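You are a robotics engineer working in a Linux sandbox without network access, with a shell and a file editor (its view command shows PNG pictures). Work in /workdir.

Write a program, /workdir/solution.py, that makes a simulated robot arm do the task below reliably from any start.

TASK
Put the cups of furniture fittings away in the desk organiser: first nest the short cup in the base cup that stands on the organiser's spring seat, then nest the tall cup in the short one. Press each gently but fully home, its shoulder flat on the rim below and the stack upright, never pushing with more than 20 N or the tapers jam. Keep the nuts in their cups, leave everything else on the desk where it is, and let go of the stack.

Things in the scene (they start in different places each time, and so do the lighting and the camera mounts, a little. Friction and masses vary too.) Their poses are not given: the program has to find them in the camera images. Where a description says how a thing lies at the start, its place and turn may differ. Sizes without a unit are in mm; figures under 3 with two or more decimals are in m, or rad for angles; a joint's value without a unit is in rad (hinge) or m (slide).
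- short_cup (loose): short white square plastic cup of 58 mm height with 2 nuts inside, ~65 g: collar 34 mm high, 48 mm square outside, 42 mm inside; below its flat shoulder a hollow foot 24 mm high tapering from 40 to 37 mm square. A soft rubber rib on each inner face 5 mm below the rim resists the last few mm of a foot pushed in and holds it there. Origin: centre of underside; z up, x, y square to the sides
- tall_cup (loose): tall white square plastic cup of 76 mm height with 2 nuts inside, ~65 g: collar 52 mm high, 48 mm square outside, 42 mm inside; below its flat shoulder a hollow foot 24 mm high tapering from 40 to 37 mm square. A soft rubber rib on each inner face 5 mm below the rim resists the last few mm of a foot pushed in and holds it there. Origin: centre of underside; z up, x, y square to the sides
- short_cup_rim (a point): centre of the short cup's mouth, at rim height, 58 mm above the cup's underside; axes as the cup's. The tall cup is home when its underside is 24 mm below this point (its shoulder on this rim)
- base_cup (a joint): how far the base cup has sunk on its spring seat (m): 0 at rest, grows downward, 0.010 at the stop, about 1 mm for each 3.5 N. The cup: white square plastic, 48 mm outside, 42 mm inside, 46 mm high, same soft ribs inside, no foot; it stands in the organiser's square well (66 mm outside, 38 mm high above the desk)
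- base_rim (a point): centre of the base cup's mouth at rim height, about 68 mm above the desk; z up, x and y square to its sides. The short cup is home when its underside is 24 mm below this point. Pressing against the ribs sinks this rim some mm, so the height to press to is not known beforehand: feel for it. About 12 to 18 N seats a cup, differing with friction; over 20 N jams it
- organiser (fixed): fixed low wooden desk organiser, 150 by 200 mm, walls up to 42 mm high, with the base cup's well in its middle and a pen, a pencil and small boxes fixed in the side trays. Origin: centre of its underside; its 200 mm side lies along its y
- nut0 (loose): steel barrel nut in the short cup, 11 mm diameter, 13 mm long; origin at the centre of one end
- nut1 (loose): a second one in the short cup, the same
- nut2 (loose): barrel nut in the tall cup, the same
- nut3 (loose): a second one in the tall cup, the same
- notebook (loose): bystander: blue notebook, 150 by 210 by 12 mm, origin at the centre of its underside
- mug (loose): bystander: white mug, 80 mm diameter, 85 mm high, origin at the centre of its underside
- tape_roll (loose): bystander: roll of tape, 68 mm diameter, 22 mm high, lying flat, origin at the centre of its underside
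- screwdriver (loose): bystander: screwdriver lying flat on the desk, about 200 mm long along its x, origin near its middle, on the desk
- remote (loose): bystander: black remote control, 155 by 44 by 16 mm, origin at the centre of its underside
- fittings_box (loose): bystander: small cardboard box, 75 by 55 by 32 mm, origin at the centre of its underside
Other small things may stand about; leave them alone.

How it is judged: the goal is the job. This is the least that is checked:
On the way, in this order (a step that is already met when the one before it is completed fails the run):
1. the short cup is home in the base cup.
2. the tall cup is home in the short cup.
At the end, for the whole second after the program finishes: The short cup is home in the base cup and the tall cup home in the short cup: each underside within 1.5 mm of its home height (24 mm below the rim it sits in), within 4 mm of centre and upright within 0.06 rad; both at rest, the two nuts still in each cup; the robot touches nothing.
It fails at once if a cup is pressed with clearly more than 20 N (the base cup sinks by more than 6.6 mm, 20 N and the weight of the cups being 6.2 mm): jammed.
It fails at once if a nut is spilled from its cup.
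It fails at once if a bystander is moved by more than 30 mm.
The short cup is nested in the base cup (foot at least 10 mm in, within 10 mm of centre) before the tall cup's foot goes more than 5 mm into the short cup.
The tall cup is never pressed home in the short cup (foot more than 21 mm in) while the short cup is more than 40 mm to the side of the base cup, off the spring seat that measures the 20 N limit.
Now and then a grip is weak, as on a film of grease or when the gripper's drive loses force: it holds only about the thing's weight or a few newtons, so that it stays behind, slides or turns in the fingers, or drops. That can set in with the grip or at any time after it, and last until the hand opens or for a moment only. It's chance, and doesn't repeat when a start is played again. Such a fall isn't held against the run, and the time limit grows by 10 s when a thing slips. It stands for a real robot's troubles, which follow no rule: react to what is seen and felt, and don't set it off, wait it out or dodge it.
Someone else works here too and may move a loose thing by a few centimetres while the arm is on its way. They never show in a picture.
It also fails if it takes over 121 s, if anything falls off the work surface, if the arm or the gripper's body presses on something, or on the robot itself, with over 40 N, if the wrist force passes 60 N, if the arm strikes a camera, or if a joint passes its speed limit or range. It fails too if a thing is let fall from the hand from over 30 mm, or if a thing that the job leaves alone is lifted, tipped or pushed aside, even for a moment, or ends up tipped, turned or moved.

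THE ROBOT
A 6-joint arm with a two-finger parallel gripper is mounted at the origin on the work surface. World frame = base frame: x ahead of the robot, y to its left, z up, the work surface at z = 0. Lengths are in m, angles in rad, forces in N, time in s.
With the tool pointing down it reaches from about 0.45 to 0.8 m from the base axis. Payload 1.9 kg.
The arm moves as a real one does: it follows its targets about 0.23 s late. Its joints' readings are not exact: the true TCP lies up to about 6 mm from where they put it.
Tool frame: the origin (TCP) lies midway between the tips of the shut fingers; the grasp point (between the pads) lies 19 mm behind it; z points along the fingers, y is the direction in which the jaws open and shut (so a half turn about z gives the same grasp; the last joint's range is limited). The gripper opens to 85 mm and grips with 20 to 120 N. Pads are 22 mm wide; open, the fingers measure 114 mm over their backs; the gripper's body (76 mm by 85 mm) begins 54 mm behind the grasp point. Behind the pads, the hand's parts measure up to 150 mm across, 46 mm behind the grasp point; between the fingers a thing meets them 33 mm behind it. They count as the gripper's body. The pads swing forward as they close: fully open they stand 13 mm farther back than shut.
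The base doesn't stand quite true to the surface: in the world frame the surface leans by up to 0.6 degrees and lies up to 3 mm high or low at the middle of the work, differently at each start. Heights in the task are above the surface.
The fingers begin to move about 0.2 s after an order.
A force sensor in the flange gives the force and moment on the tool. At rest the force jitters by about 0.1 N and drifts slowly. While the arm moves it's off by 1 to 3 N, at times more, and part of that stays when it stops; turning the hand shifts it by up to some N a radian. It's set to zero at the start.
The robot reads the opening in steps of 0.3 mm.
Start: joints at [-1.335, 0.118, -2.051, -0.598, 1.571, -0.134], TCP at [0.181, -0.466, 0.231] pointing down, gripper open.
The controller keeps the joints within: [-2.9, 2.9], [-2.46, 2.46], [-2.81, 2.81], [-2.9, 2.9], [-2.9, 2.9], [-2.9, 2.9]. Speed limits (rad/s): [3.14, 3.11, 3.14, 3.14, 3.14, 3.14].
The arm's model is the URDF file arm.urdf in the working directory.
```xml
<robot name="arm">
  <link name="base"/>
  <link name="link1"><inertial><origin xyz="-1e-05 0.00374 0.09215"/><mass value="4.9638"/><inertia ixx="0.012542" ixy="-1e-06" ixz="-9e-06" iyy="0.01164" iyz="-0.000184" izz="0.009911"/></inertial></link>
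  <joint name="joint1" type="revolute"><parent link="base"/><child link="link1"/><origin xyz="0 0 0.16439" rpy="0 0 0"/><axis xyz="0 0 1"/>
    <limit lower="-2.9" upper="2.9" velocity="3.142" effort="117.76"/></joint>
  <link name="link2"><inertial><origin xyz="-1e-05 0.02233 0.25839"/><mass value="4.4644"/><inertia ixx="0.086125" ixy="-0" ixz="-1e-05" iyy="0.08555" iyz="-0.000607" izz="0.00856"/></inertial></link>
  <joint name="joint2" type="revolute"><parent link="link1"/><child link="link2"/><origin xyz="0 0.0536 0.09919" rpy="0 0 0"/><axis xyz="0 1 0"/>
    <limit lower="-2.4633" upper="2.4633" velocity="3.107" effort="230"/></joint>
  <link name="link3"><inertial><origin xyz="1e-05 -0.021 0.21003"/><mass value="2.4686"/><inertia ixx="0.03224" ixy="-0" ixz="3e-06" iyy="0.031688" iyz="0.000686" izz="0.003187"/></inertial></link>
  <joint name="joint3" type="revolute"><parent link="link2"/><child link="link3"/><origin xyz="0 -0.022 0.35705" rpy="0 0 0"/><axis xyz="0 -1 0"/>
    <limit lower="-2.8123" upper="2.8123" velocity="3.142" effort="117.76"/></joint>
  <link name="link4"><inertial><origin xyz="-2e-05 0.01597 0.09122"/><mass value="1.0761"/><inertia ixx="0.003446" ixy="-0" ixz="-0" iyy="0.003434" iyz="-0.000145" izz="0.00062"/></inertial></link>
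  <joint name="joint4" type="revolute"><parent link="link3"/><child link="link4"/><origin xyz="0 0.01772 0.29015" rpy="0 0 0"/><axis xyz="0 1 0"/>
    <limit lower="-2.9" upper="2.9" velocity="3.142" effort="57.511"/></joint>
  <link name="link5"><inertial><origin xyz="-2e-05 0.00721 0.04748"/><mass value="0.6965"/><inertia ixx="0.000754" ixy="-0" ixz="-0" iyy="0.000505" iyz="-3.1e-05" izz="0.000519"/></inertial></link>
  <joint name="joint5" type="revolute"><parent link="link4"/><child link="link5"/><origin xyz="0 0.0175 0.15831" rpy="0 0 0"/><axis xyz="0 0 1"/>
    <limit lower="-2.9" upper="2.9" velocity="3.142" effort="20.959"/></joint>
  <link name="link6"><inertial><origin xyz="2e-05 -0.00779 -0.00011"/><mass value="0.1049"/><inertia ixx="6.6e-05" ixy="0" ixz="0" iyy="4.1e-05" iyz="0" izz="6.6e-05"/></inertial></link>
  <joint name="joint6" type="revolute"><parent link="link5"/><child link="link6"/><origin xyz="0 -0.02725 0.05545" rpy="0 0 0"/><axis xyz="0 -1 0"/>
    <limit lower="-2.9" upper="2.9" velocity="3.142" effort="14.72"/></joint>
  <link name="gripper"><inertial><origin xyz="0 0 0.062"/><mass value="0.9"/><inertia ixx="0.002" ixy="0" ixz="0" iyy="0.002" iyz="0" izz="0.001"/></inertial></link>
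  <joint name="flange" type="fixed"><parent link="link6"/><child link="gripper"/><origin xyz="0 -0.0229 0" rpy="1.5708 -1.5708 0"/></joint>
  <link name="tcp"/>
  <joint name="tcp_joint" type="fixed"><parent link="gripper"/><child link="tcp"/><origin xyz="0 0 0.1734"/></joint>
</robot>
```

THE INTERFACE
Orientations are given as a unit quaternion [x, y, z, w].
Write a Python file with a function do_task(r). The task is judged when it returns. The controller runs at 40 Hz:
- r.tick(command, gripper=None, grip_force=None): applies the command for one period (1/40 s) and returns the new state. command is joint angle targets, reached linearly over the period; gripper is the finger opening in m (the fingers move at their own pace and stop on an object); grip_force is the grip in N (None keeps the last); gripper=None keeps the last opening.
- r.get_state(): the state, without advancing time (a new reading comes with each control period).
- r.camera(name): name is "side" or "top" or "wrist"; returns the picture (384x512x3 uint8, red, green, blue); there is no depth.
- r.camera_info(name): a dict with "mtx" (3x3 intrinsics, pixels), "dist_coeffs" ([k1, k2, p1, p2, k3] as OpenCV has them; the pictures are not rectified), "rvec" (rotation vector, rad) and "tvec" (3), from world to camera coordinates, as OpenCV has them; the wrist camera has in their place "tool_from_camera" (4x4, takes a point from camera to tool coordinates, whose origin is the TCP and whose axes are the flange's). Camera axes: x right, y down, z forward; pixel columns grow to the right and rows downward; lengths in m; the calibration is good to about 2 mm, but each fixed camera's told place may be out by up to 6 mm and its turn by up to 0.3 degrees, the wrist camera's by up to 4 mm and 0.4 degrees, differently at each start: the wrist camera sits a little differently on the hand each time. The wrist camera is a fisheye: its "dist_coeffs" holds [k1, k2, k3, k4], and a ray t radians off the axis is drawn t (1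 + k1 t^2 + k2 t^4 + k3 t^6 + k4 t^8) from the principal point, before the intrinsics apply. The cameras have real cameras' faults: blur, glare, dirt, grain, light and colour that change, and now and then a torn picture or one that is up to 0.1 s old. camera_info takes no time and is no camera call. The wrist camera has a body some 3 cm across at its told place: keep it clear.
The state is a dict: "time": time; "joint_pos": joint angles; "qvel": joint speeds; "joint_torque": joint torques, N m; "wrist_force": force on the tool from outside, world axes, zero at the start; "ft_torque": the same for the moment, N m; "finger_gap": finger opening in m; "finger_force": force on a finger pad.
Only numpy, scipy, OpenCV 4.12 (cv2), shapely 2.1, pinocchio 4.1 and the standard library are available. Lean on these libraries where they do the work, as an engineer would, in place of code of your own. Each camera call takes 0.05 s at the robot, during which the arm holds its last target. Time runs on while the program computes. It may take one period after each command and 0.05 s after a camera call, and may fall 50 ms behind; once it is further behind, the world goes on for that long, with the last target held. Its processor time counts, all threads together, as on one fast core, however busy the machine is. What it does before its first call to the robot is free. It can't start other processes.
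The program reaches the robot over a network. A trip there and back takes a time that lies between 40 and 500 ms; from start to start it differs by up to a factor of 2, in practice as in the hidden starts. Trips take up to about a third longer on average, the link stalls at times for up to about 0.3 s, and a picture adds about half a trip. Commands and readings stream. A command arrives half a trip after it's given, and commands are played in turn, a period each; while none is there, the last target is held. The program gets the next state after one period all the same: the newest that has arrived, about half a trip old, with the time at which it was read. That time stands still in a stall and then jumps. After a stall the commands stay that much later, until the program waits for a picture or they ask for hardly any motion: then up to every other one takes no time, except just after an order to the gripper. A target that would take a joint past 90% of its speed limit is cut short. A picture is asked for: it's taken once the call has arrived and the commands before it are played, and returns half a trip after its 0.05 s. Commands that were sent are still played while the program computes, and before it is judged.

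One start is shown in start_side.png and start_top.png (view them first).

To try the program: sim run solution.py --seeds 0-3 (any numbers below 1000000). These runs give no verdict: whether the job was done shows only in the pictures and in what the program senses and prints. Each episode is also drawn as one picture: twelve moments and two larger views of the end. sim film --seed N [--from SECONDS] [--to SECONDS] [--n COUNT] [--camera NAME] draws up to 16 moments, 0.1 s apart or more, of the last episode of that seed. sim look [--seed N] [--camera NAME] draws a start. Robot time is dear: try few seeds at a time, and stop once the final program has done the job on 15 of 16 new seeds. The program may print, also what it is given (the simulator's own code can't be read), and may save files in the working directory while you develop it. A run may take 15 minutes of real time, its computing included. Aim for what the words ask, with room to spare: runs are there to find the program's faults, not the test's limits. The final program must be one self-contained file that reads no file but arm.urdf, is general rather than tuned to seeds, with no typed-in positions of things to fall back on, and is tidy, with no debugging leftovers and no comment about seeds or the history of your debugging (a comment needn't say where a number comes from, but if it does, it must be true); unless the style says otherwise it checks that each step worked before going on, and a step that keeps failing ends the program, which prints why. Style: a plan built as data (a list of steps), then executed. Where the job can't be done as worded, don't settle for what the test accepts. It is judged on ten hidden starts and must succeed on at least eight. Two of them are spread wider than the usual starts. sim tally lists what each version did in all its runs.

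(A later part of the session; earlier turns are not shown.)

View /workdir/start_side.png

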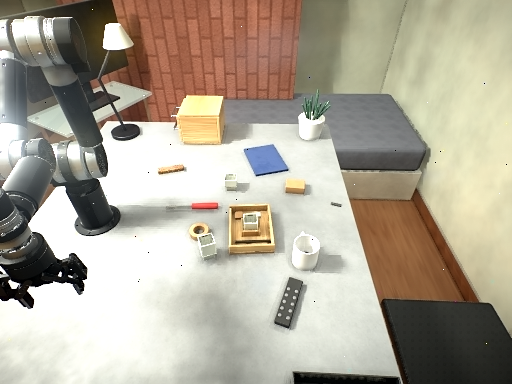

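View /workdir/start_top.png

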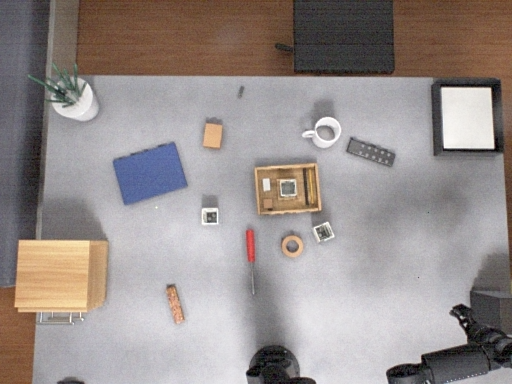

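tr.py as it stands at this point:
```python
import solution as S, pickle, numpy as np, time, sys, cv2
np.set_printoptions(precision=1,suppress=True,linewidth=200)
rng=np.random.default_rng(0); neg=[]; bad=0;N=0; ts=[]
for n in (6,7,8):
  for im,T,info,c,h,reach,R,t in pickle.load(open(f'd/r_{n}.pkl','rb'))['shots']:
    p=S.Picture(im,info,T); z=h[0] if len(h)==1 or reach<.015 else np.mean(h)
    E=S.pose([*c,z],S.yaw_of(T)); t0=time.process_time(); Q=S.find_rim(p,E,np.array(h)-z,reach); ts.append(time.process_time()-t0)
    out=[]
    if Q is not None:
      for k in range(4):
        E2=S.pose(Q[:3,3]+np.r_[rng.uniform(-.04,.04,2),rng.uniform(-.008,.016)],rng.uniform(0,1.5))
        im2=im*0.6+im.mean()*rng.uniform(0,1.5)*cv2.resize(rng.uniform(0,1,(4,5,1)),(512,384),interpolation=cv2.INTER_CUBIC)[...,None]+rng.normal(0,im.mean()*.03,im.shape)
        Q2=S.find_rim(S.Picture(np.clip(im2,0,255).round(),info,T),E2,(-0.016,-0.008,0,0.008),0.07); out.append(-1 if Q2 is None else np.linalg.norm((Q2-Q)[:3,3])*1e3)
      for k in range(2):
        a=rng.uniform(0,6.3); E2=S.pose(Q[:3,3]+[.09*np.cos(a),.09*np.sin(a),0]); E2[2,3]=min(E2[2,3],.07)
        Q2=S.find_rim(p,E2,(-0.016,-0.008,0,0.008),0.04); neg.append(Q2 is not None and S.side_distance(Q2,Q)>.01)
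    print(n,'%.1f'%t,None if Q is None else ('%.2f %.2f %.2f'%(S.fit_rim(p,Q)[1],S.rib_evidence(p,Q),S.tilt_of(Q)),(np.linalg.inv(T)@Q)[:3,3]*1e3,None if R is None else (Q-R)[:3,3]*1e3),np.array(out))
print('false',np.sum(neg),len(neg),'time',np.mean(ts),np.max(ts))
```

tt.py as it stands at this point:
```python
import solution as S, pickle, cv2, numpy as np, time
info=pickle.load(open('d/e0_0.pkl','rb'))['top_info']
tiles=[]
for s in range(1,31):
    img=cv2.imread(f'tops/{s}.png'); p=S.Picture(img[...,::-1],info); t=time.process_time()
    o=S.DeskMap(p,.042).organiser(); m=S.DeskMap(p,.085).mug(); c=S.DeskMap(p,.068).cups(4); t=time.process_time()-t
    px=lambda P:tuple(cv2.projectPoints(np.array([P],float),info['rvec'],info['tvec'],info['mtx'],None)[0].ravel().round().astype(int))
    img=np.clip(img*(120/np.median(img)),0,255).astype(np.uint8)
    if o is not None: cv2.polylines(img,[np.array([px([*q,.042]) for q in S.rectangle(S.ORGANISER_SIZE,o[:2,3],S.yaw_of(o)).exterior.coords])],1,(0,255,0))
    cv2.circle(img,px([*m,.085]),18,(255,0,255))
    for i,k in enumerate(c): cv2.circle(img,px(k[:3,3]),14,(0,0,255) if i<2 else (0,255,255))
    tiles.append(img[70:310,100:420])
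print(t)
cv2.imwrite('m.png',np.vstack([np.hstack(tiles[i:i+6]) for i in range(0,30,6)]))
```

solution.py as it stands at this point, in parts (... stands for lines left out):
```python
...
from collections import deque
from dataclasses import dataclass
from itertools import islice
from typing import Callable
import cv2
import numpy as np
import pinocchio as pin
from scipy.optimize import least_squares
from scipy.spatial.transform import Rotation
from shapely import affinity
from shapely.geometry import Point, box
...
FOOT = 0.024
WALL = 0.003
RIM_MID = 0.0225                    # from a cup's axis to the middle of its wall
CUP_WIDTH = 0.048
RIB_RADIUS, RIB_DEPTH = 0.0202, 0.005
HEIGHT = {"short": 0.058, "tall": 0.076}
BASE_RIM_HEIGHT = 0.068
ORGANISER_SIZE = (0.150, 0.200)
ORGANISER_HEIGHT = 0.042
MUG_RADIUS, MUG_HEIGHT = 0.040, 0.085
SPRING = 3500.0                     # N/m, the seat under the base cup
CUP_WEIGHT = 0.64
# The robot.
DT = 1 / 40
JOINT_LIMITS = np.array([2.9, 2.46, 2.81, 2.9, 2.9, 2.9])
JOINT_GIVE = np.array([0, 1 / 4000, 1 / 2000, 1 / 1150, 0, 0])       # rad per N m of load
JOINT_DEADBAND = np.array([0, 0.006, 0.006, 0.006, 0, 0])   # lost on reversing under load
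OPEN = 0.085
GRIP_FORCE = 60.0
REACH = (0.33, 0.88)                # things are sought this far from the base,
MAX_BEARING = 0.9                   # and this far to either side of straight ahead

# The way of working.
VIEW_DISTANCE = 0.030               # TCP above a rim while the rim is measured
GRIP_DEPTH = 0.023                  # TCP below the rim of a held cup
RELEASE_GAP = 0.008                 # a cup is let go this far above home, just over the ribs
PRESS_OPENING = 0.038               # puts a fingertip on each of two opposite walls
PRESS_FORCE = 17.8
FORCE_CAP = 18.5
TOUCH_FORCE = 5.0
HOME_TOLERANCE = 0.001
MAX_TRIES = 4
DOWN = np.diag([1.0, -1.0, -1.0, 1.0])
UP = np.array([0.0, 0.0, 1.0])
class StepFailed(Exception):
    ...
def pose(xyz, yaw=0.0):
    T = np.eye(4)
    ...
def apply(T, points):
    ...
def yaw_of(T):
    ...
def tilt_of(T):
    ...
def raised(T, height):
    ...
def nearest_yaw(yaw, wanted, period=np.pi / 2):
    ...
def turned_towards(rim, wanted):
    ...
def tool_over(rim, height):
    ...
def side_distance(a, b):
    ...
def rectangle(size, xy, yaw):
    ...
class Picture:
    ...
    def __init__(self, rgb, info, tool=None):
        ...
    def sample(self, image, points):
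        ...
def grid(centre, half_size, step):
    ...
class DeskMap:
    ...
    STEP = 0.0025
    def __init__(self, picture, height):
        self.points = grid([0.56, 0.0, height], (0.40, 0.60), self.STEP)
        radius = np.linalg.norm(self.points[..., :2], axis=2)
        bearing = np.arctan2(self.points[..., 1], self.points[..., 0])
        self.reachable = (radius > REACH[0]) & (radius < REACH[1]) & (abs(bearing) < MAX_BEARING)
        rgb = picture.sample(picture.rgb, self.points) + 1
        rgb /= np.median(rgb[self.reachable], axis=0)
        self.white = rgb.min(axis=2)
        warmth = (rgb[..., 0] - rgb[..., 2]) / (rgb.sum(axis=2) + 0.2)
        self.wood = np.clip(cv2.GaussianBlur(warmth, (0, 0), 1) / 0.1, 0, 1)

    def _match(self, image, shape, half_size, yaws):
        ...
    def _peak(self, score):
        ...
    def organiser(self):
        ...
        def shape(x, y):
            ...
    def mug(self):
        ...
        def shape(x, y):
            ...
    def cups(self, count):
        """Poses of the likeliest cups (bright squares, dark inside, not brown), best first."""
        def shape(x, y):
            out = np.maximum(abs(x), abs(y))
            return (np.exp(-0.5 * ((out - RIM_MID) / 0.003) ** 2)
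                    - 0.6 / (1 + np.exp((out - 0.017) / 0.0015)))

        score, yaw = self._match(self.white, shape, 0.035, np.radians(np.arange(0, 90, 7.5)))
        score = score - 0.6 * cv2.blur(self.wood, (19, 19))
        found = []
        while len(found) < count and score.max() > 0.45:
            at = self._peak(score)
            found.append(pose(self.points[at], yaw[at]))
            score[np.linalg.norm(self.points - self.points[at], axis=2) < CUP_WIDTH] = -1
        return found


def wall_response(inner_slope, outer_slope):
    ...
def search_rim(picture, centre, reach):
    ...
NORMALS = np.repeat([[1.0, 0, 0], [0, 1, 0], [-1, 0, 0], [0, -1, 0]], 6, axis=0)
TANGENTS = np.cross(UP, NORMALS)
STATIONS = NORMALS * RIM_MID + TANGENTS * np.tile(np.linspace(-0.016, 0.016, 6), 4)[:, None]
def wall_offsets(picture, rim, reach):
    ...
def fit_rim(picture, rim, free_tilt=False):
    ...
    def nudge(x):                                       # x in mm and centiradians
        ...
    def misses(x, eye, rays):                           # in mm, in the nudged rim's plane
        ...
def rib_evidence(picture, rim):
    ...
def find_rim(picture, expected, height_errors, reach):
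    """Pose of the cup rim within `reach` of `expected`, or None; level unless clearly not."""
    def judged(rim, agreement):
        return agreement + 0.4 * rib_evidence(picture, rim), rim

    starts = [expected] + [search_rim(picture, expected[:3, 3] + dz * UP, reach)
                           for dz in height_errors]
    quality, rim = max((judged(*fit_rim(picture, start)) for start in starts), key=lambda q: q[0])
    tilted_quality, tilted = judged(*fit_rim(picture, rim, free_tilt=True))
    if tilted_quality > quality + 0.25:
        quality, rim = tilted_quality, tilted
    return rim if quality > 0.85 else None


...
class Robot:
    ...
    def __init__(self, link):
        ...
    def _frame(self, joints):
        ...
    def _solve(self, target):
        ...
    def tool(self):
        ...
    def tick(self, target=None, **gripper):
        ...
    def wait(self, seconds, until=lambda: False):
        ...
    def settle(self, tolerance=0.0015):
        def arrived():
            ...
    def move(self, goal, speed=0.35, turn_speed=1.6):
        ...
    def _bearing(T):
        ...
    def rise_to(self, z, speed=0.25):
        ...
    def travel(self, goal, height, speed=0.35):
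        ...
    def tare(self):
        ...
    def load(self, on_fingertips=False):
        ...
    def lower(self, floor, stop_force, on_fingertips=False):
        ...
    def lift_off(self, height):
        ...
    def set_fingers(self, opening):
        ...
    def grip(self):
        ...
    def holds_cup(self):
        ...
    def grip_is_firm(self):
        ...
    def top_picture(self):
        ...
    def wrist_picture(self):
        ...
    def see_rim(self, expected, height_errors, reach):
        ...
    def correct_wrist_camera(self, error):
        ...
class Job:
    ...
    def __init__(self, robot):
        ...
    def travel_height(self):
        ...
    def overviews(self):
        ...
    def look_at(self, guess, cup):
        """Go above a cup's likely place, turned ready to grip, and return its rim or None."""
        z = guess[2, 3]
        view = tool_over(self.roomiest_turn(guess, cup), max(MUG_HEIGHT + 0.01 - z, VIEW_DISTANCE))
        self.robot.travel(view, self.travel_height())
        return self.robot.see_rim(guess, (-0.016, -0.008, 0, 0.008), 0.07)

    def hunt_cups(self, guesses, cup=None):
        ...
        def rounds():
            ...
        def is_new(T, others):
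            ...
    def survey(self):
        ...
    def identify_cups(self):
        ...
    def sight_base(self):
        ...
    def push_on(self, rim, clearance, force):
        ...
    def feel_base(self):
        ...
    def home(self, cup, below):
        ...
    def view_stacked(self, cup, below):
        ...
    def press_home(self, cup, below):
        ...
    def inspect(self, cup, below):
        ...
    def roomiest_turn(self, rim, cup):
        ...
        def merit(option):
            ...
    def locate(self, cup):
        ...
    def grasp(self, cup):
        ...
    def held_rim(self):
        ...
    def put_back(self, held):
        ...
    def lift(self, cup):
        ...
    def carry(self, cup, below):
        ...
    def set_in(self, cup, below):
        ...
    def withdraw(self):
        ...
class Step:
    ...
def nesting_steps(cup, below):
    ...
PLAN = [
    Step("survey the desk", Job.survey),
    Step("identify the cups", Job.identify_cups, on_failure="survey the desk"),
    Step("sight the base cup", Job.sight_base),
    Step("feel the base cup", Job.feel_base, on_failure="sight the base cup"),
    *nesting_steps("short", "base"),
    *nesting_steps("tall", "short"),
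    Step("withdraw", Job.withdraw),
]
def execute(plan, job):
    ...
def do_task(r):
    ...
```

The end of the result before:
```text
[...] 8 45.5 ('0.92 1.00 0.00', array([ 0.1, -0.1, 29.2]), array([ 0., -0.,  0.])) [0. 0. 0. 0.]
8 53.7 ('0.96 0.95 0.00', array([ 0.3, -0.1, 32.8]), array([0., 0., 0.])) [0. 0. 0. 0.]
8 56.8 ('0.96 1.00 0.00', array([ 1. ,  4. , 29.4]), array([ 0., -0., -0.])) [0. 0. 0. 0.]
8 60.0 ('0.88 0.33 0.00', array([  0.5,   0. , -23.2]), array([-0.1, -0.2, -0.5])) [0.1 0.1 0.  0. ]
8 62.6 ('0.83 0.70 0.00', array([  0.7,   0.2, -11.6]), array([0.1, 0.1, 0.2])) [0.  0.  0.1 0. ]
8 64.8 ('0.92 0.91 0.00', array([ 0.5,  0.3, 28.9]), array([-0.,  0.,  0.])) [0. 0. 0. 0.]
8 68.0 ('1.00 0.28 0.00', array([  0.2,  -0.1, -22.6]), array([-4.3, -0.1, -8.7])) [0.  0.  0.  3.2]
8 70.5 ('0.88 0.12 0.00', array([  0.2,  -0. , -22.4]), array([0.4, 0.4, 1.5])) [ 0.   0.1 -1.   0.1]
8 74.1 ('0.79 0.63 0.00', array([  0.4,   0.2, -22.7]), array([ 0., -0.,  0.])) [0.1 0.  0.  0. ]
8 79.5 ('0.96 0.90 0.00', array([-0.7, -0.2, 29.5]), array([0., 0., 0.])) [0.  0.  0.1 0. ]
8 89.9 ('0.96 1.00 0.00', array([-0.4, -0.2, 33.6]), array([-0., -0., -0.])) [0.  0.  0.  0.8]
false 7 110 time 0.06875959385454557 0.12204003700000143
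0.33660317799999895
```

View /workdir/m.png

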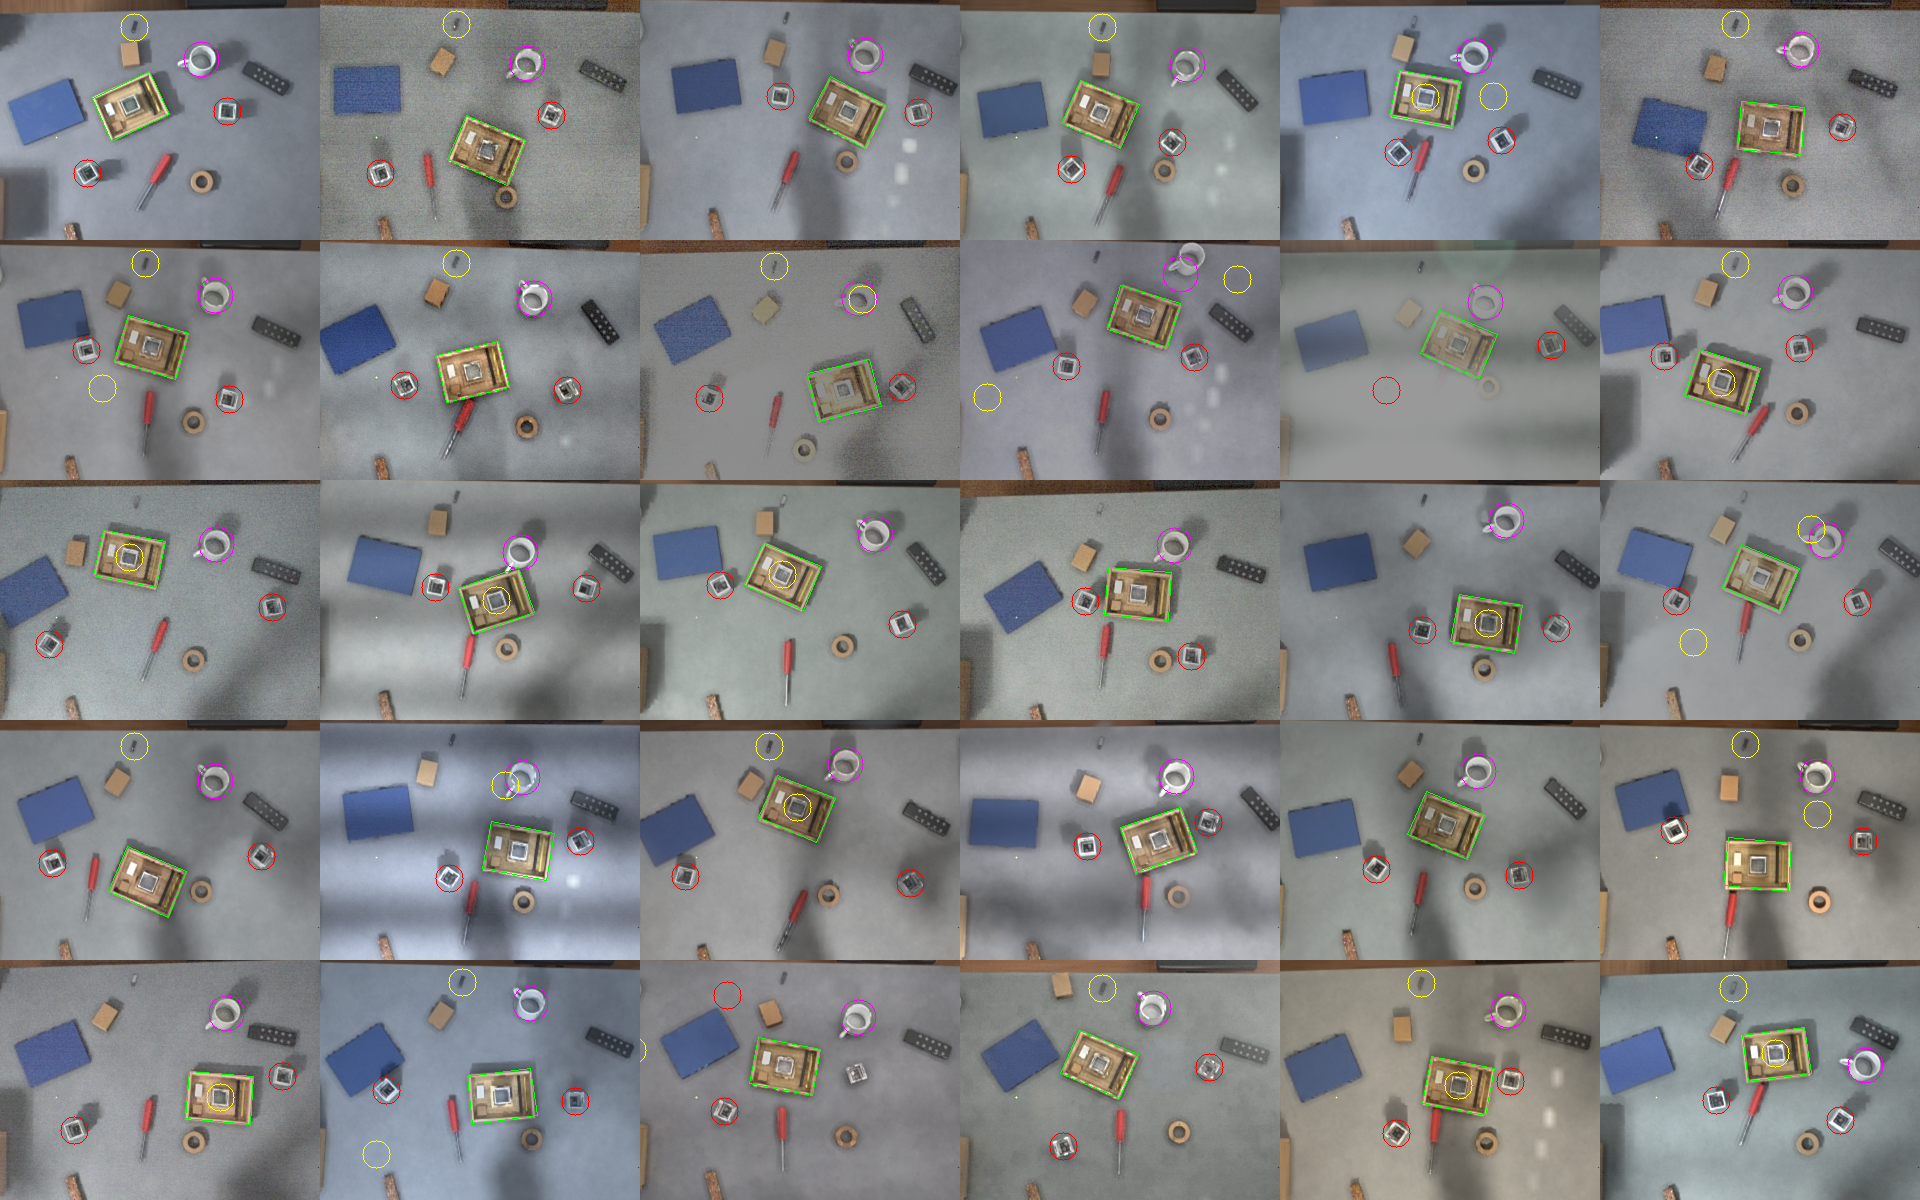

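```bash
cd /workdir; cat > tn.py <<'E'
import solution as S, pickle, numpy as np, time, sys, cv2
np.set_printoptions(precision=2,suppress=True,linewidth=200)
rng=np.random.default_rng(0); pos=[]; neg=[]
def feat(p,R):
    o,c=S.wall_offsets(p,R,.0018); ins=p.sample(p.grey,S.apply(R,S.grid(0,.016,.002))).mean(); top=p.sample(p.grey,S.apply(R,S.STATIONS)[None]).mean()
    return [S.fit_rim(p,R)[1],S.rib_evidence(p,R),np.median(c)/top*100,np.median(c.reshape(4,6),1).min()/top*100,top/ins,S.tilt_of(R)]
n=0
for k in (6,7,8):
  for im,T,info,c,h,reach,R,t in pickle.load(open(f'd/r_{k}.pkl','rb'))['shots']:
    if R is None: continue
    p=S.Picture(im,info,T); Q=S.find_rim(p,R,(0,-.008),.01); pos.append(feat(p,Q))
    for j in range(5):
        a=rng.uniform(0,6.3); E2=S.pose(Q[:3,3]+[.09*np.cos(a),.09*np.sin(a),0]); E2[2,3]=min(E2[2,3],.07); n+=1
        Q2=S.find_rim(p,E2,(-0.016,-0.008,0,0.008),0.04)
        if Q2 is not None and S.side_distance(Q2,Q)>.01: neg.append(feat(p,Q2)+list((Q2-Q)[:3,3]))
print(np.percentile(pos,[0,5,50],axis=0)); print(np.array(neg),n)
E
python3 tn.py
```

```text
[[ 0.75  0.12  6.19  2.66  1.21  0.  ]
 [ 0.79  0.49  7.15  4.16  1.26  0.  ]
 [ 1.    1.   13.34  7.58  2.34  0.  ]]
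[[ 0.83  0.11  7.31  0.25  1.15  0.    0.03 -0.04 -0.01]
 [ 0.88  0.11  7.31  0.25  1.15  0.    0.03 -0.04 -0.01]
 [ 0.67  0.55  3.48  1.85  1.06  0.   -0.09 -0.01 -0.03]
 [ 0.88  0.    3.16  0.6   1.22  0.    0.01  0.11 -0.02]
 [ 0.5   0.77  3.51  2.69  1.18  0.   -0.09 -0.01 -0.06]
 [ 0.5   0.75  3.65  2.56  1.18  0.   -0.09 -0.01 -0.06]
 [ 0.58  0.84  2.37  0.41  1.33  0.   -0.05 -0.09 -0.  ]
 [ 0.5   0.81  2.32  0.43  1.35  0.   -0.05 -0.09  0.  ]
 [ 0.67  0.89  0.54  0.11  0.96  0.    0.05 -0.03 -0.02]
 [ 0.79  0.25  1.78  1.35  0.92  0.    0.05  0.05 -0.  ]
 [ 0.88  0.    3.63  0.42  1.32  0.    0.02 -0.08 -0.01]
 [ 0.88  0.    3.33  0.37  1.23  0.    0.02 -0.08 -0.1 ]
 [ 0.88  0.15  1.49  1.18  0.93  0.    0.05  0.05 -0.04]
 [ 0.92  0.    3.7   0.46  1.27  0.    0.02 -0.08 -0.06]
 [ 0.88  0.14  1.49  1.18  0.93  0.    0.05  0.05 -0.04]
 [ 0.88  0.    2.07  0.67  1.26  0.    0.    0.05 -0.01]
 [ 0.88  0.01  1.26  0.97  0.93  0.    0.05  0.05 -0.07]
 [ 0.83  0.    2.34  1.05  1.33  0.    0.    0.05 -0.06]
 [ 0.83  0.09  9.47  2.52  1.17  0.   -0.02  0.07  0.  ]
 [ 0.83  0.   11.01  0.39  1.    0.    0.05 -0.    0.  ]
 [ 0.88  0.04  4.29  2.69  0.78  0.    0.01  0.06 -0.05]
 [ 0.67  0.65  1.64  0.7   1.61  0.    0.11 -0.03 -0.02]
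 [ 0.33  0.67  0.77  0.56  1.02  0.    0.05  0.02 -0.02]
 [ 0.75  0.   10.48  1.38  3.17  0.   -0.04  0.04 -0.07]
 [ 0.83  0.1   8.27  3.3   3.2   0.    0.03 -0.05 -0.08]
 [ 0.88  0.05  8.52  1.96  3.07  0.   -0.04  0.04 -0.06]
 [ 0.83  0.17  6.34  2.59  2.63  0.    0.03 -0.06 -0.07]
 [ 0.88  0.05  8.53  1.99  3.07  0.   -0.04  0.04 -0.06]] 265
```

```bash
cd /workdir; python3 - <<'E'
s=open('solution.py').read()
def rep(a,b,n=1):
    global s
    assert s.count(a)==n,(s.count(a),a); s=s.replace(a,b)
rep("    return rim if quality > 0.85 else None\n","""    as_expected = np.linalg.norm(rim[:3, 3] - expected[:3, 3]) < 0.004
    return rim if quality > (0.8 if as_expected else 1.05) else None
""")
rep("""        bearing = np.arctan2(self.points[..., 1], self.points[..., 0])
        self.reachable = (radius > REACH[0]) & (radius < REACH[1]) & (abs(bearing) < MAX_BEARING)
""","""        self.reachable = ((radius > REACH[0]) & (radius < REACH[1])
                          & (abs(self.points[..., 1]) < SIDE_REACH))
""")
rep("REACH = (0.33, 0.88) ","REACH = (0.33, 0.86) ")
rep("MAX_BEARING = 0.9                   # and this far to either side of straight ahead","SIDE_REACH = 0.46                   # and up to this far to either side")
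rep("grid([0.56, 0.0, height], (0.40, 0.60), self.STEP)","grid([0.58, 0.0, height], (0.34, 0.56), self.STEP)")
rep("""        score = score - 0.6 * cv2.blur(self.wood, (19, 19))
""","""        mean, wood = (cv2.blur(image, (19, 19)) for image in (self.white, self.wood))
        contrast = np.sqrt(np.abs(cv2.blur(self.white ** 2, (19, 19)) - mean ** 2))
        score = score * contrast / (contrast + 0.01) - 0.6 * wood
""")
rep("score.max() > 0.45","score.max() > 0.4")
rep("""        z = guess[2, 3]
        view = tool_over(self.roomiest_turn(guess, cup), max(MUG_HEIGHT + 0.01 - z, VIEW_DISTANCE))
        self.robot.travel(view, self.travel_height())
""","""        lowest = MUG_HEIGHT + 0.01 if guess is self.rims.get(cup) else self.travel_height()
        view = tool_over(self.roomiest_turn(guess, cup), max(lowest - guess[2, 3], VIEW_DISTANCE))
        self.robot.travel(view, self.travel_height())
""")
open('solution.py','w').write(s)
E
python3 tr.py | grep -E "None [^)]*\[|false|-1\."; for s in $(seq 31 60); do p=$(sim look --seed $s --camera top | cut -d' ' -f2); cp $p tops/$s.png; done; sed -i 's/range(1,31)/[11,27,20,28]+list(range(31,57))/' tt.py; python3 tt.py; sim run dbg.py --seeds 11
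```

View /workdir/m.png

```text
6 51.0 ('1.00 1.00 0.00', array([-1.3,  1.5, 84.8]), array([-0., -0., -0.])) [0.  0.  0.  0.1]
7 14.0 ('1.00 0.60 0.00', array([-1.8, -2.7, 29.1]), array([ 0., -0.,  0.])) [0. 0. 0. 0.]
7 24.8 ('1.00 0.67 0.00', array([  0.8,  -0.3, -23.4]), None) [ 0.1  0.1 -1.   0.1]
7 27.6 ('0.83 0.67 0.00', array([  0.4,   0.3, -22.8]), array([-0. , -0.1,  0. ])) [ 0.1  0.1  0.1 -1. ]
7 31.0 ('0.83 0.95 0.00', array([  0.5,   0.3, -23.4]), array([-0., -0., -0.])) [ 0.1 -1.   0.1  0.3]
7 53.5 ('0.88 0.66 0.00', array([  0.2,   0. , -22.5]), array([-0., -0., -0.])) [-1.  0.  0. -1.]
7 57.8 ('0.88 0.91 0.00', array([  0.2,   0.3, -22.7]), array([-0., -0., -0.])) [ 0.  0. -1.  0.]
8 33.7 ('0.83 0.94 0.00', array([  0.6,   0.1, -22.9]), array([-0.1, -0. , -0.1])) [ 0.  0.  0. -1.]
8 40.0 ('0.79 0.82 0.00', array([  0.8,   0.2, -22.8]), array([0., 0., 0.])) [ 0. -1.  0. -1.]
8 60.0 ('0.88 0.33 0.00', array([  0.5,   0. , -23.2]), array([-0.1, -0.2, -0.5])) [-1.   0.1  0.  -1. ]
false 0 110 time 0.07267649198181778 0.13635045299999993
0.2688040150000006
seed 11: ran (72.56 s, 2.31 s of it while the program computed)
  peaks (forces smoothed over 0.04 s; joint_speed as a share of its limit): {'wrist_N': 18.51, 'joint_speed': 0.47}
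  printed:
      0.0 s  survey the desk
      0.0 s  identify the cups
            q 0.88 1.00        rim (array([ 605.23, -294.28,   66.58]), 19.1, 0.0, array([ 2.07,  2.6 , 63.51]))
            rim None
            rim None
            q 1.00 1.00        rim (array([475.98, 213.78,  48.29]), 78.8, 0.0, array([ 0.11,  8.41, 81.63]))
      9.8 s  sight the base cup
            q 0.88 1.00        rim (array([615.93, -11.83,  58.6 ]), 65.5, 0.0, array([ 0.64,  6.01, 49.75]))
            q 1.00 1.00        rim (array([614.55,  -8.31,  59.41]), 65.2, 0.0, array([-2.51, -2.69, 29.04]))
            cam err [-2.66  0.03  0.  ]
     14.9 s  feel the base cup
            cam err [0.   0.   0.54]
     18.5 s  locate the short cup
            q 0.96 1.00        rim (array([475.59, 215.99,  48.6 ]), 78.5, 0.0, array([-0.92, -2.04, 46.67]))
     22.6 s  grasp the short cup
            q 1.00 1.00        rim (array([476.26, 216.48,  48.83]), 78.3, 0.0, array([  1.05,  -0.9 , -23.45]))
     26.5 s  lift the short cup
            q 0.96 1.00        rim (array([476.44, 215.94,  60.42]), 78.2, 0.0, array([  0.22,   0.2 , -22.58]))
     27.6 s  carry the short cup
     30.9 s  set the short cup in
            q 0.83 1.00        rim (array([617.42,  -9.38, 139.98]), 64.7, 0.0, array([  0.54,  -0.02, -23.19]))
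     34.5 s  check that the short cup sits in the base cup
            q 0.96 1.00        rim (array([616.65,  -9.49,  97.64]), 65.3, 0.0, array([-0.11,  0.21, 29.7 ]))
     36.1 s  press the short cup home
      pressed with 18.1 N; +0.04 mm from home
     42.2 s  inspect the short cup
            q 1.00 1.00        rim (array([616.99,  -9.55,  94.78]), 65.3, 0.0, array([ 0.21,  0.12, 32.55]))
      seen 0.2 mm off centre, +1.0 mm from home
     43.4 s  locate the tall cup
            q 1.00 1.00        rim (array([ 607.63, -293.13,   67.94]), 19.0, 0.0, array([ 2.53, -0.39, 29.59]))
     46.4 s  grasp the tall cup
            q 0.92 1.00        rim (array([ 607.79, -293.17,   67.88]), 19.2, 0.0, array([  0.11,   0.06, -22.82]))
     50.3 s  lift the tall cup
            q 0.79 1.00        rim (array([ 607.1 , -292.71,   78.65]), 19.0, 0.0, array([  0.04,  -0.06, -22.48]))
     51.5 s  carry the tall cup
     55.1 s  set the tall cup in
            q 0.79 1.00        rim (array([617.01,  -9.86, 191.18]), 64.5, 0.0, array([  0.06,  -0.02, -22.62]))
     58.7 s  check that the tall cup sits in the short cup
            q 1.00 1.00        rim (array([616.68, -10.4 , 149.92]), 65.7, 0.0, array([ 0.15,  0.9 , 29.46]))
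     60.2 s  press the tall cup home
      pressed with 18.1 N; -0.00 mm from home
     69.0 s  inspect the tall cup
            q 1.00 1.00        rim (array([617.52,  -9.98, 146.91]), 65.4, 0.0, array([ 0.58, -0.26, 32.3 ]))
      seen 0.7 mm off centre, +1.3 mm from home
     70.2 s  withdraw
    Done: both cups are home.
    d/r_10.pkl
seed 11 drawn, picture: /workdir/pics/film_11_11.png
1 run
```

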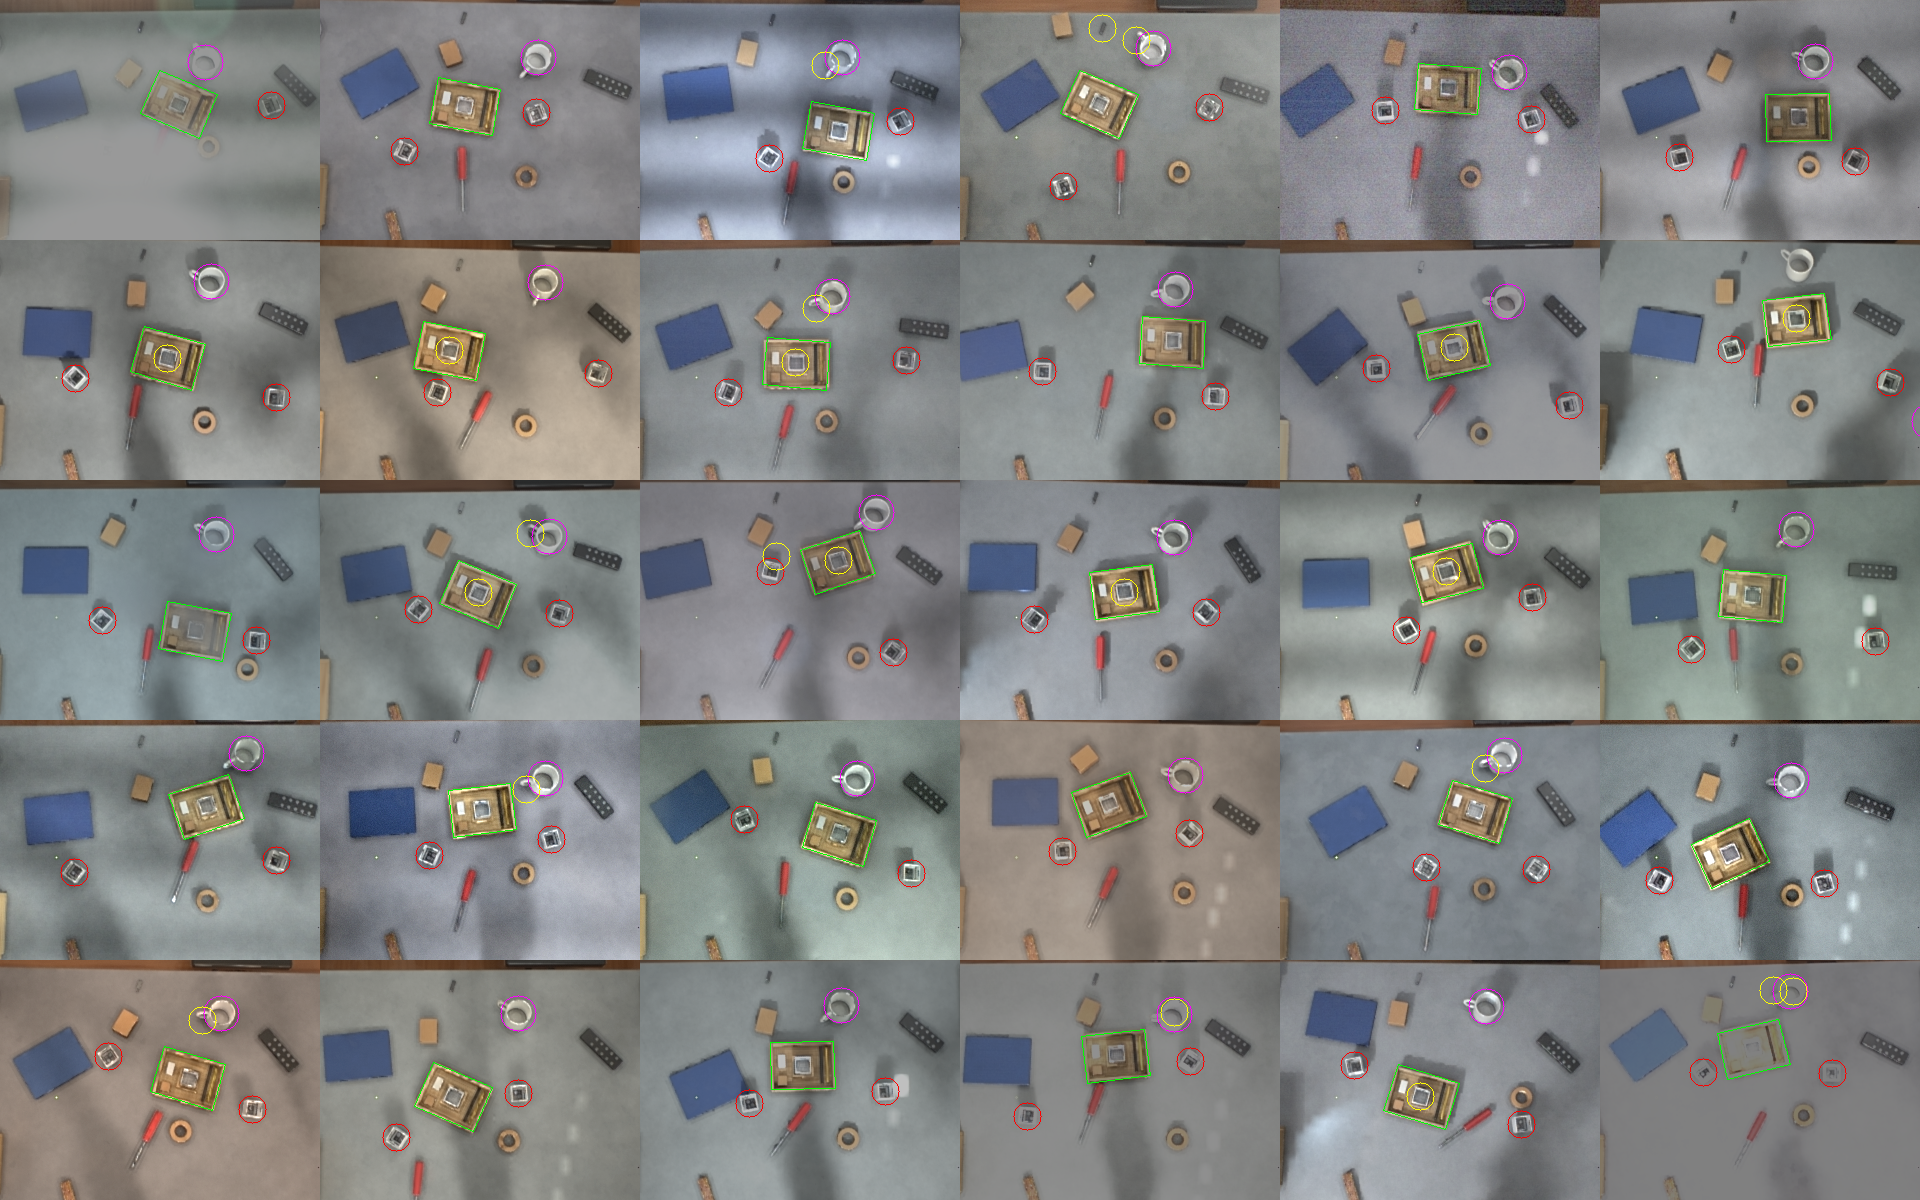

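```bash
cd /workdir; sim run dbg.py --seeds 36-39 > o.txt; grep -vE "^ +q |cam err| s  (survey|sight|feel|lift|carry|set|check|press|inspect|withdraw|grasp)" o.txt
```

```text
seed 36: ran (80.35 s, 1.93 s of it while the program computed)
  peaks (forces smoothed over 0.04 s; joint_speed as a share of its limit): {'wrist_N': 18.47, 'joint_speed': 0.49}
  printed:
      0.0 s  identify the cups
     18.8 s  locate the short cup
      pressed with 17.9 N; +0.10 mm from home
      seen 0.4 mm off centre, -0.5 mm from home
     49.8 s  locate the tall cup
      pressed with 18.0 N; +0.18 mm from home
      seen 0.5 mm off centre, -0.4 mm from home
    Done: both cups are home.
    d/r_13.pkl
seed 37: ran (71.82 s, 1.92 s of it while the program computed)
  peaks (forces smoothed over 0.04 s; joint_speed as a share of its limit): {'wrist_N': 18.41, 'joint_speed': 0.49}
  printed:
      0.0 s  identify the cups
     15.4 s  locate the short cup
      pressed with 18.1 N; +0.13 mm from home
      seen 0.3 mm off centre, +0.8 mm from home
     42.8 s  locate the tall cup
      pressed with 17.8 N; +0.08 mm from home
      seen 0.1 mm off centre, +1.2 mm from home
    Done: both cups are home.
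    d/r_12.pkl
seed 38: ran (79.67 s, 2.29 s of it while the program computed)
  peaks (forces smoothed over 0.04 s; joint_speed as a share of its limit): {'wrist_N': 18.4, 'joint_speed': 0.58}
  printed:
      0.0 s  identify the cups
     16.4 s  locate the short cup
      failed: the grip is weak or the short cup slips in it
     26.8 s  locate the short cup
      pressed with 18.0 N; -0.00 mm from home
      seen 0.1 mm off centre, +0.8 mm from home
     51.0 s  locate the tall cup
      pressed with 18.2 N; +0.01 mm from home
      seen 0.2 mm off centre, +0.7 mm from home
    Done: both cups are home.
    d/r_14.pkl
seed 39: ran (67.33 s, 1.93 s of it while the program computed)
  peaks (forces smoothed over 0.04 s; joint_speed as a share of its limit): {'wrist_N': 18.14, 'joint_speed': 0.49}
  printed:
      0.0 s  identify the cups
     16.1 s  locate the short cup
      pressed with 18.1 N; -0.08 mm from home
      seen 0.5 mm off centre, -0.1 mm from home
     41.7 s  locate the tall cup
      pressed with 17.8 N; -0.08 mm from home
      seen 0.4 mm off centre, -0.9 mm from home
    Done: both cups are home.
    d/r_11.pkl
seed 36 drawn, picture: /workdir/pics/film_15_36.png
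seed 37 drawn, picture: /workdir/pics/film_15_37.png
seed 38 drawn, picture: /workdir/pics/film_15_38.png
seed 39 drawn, picture: /workdir/pics/film_15_39.png
4 run
```

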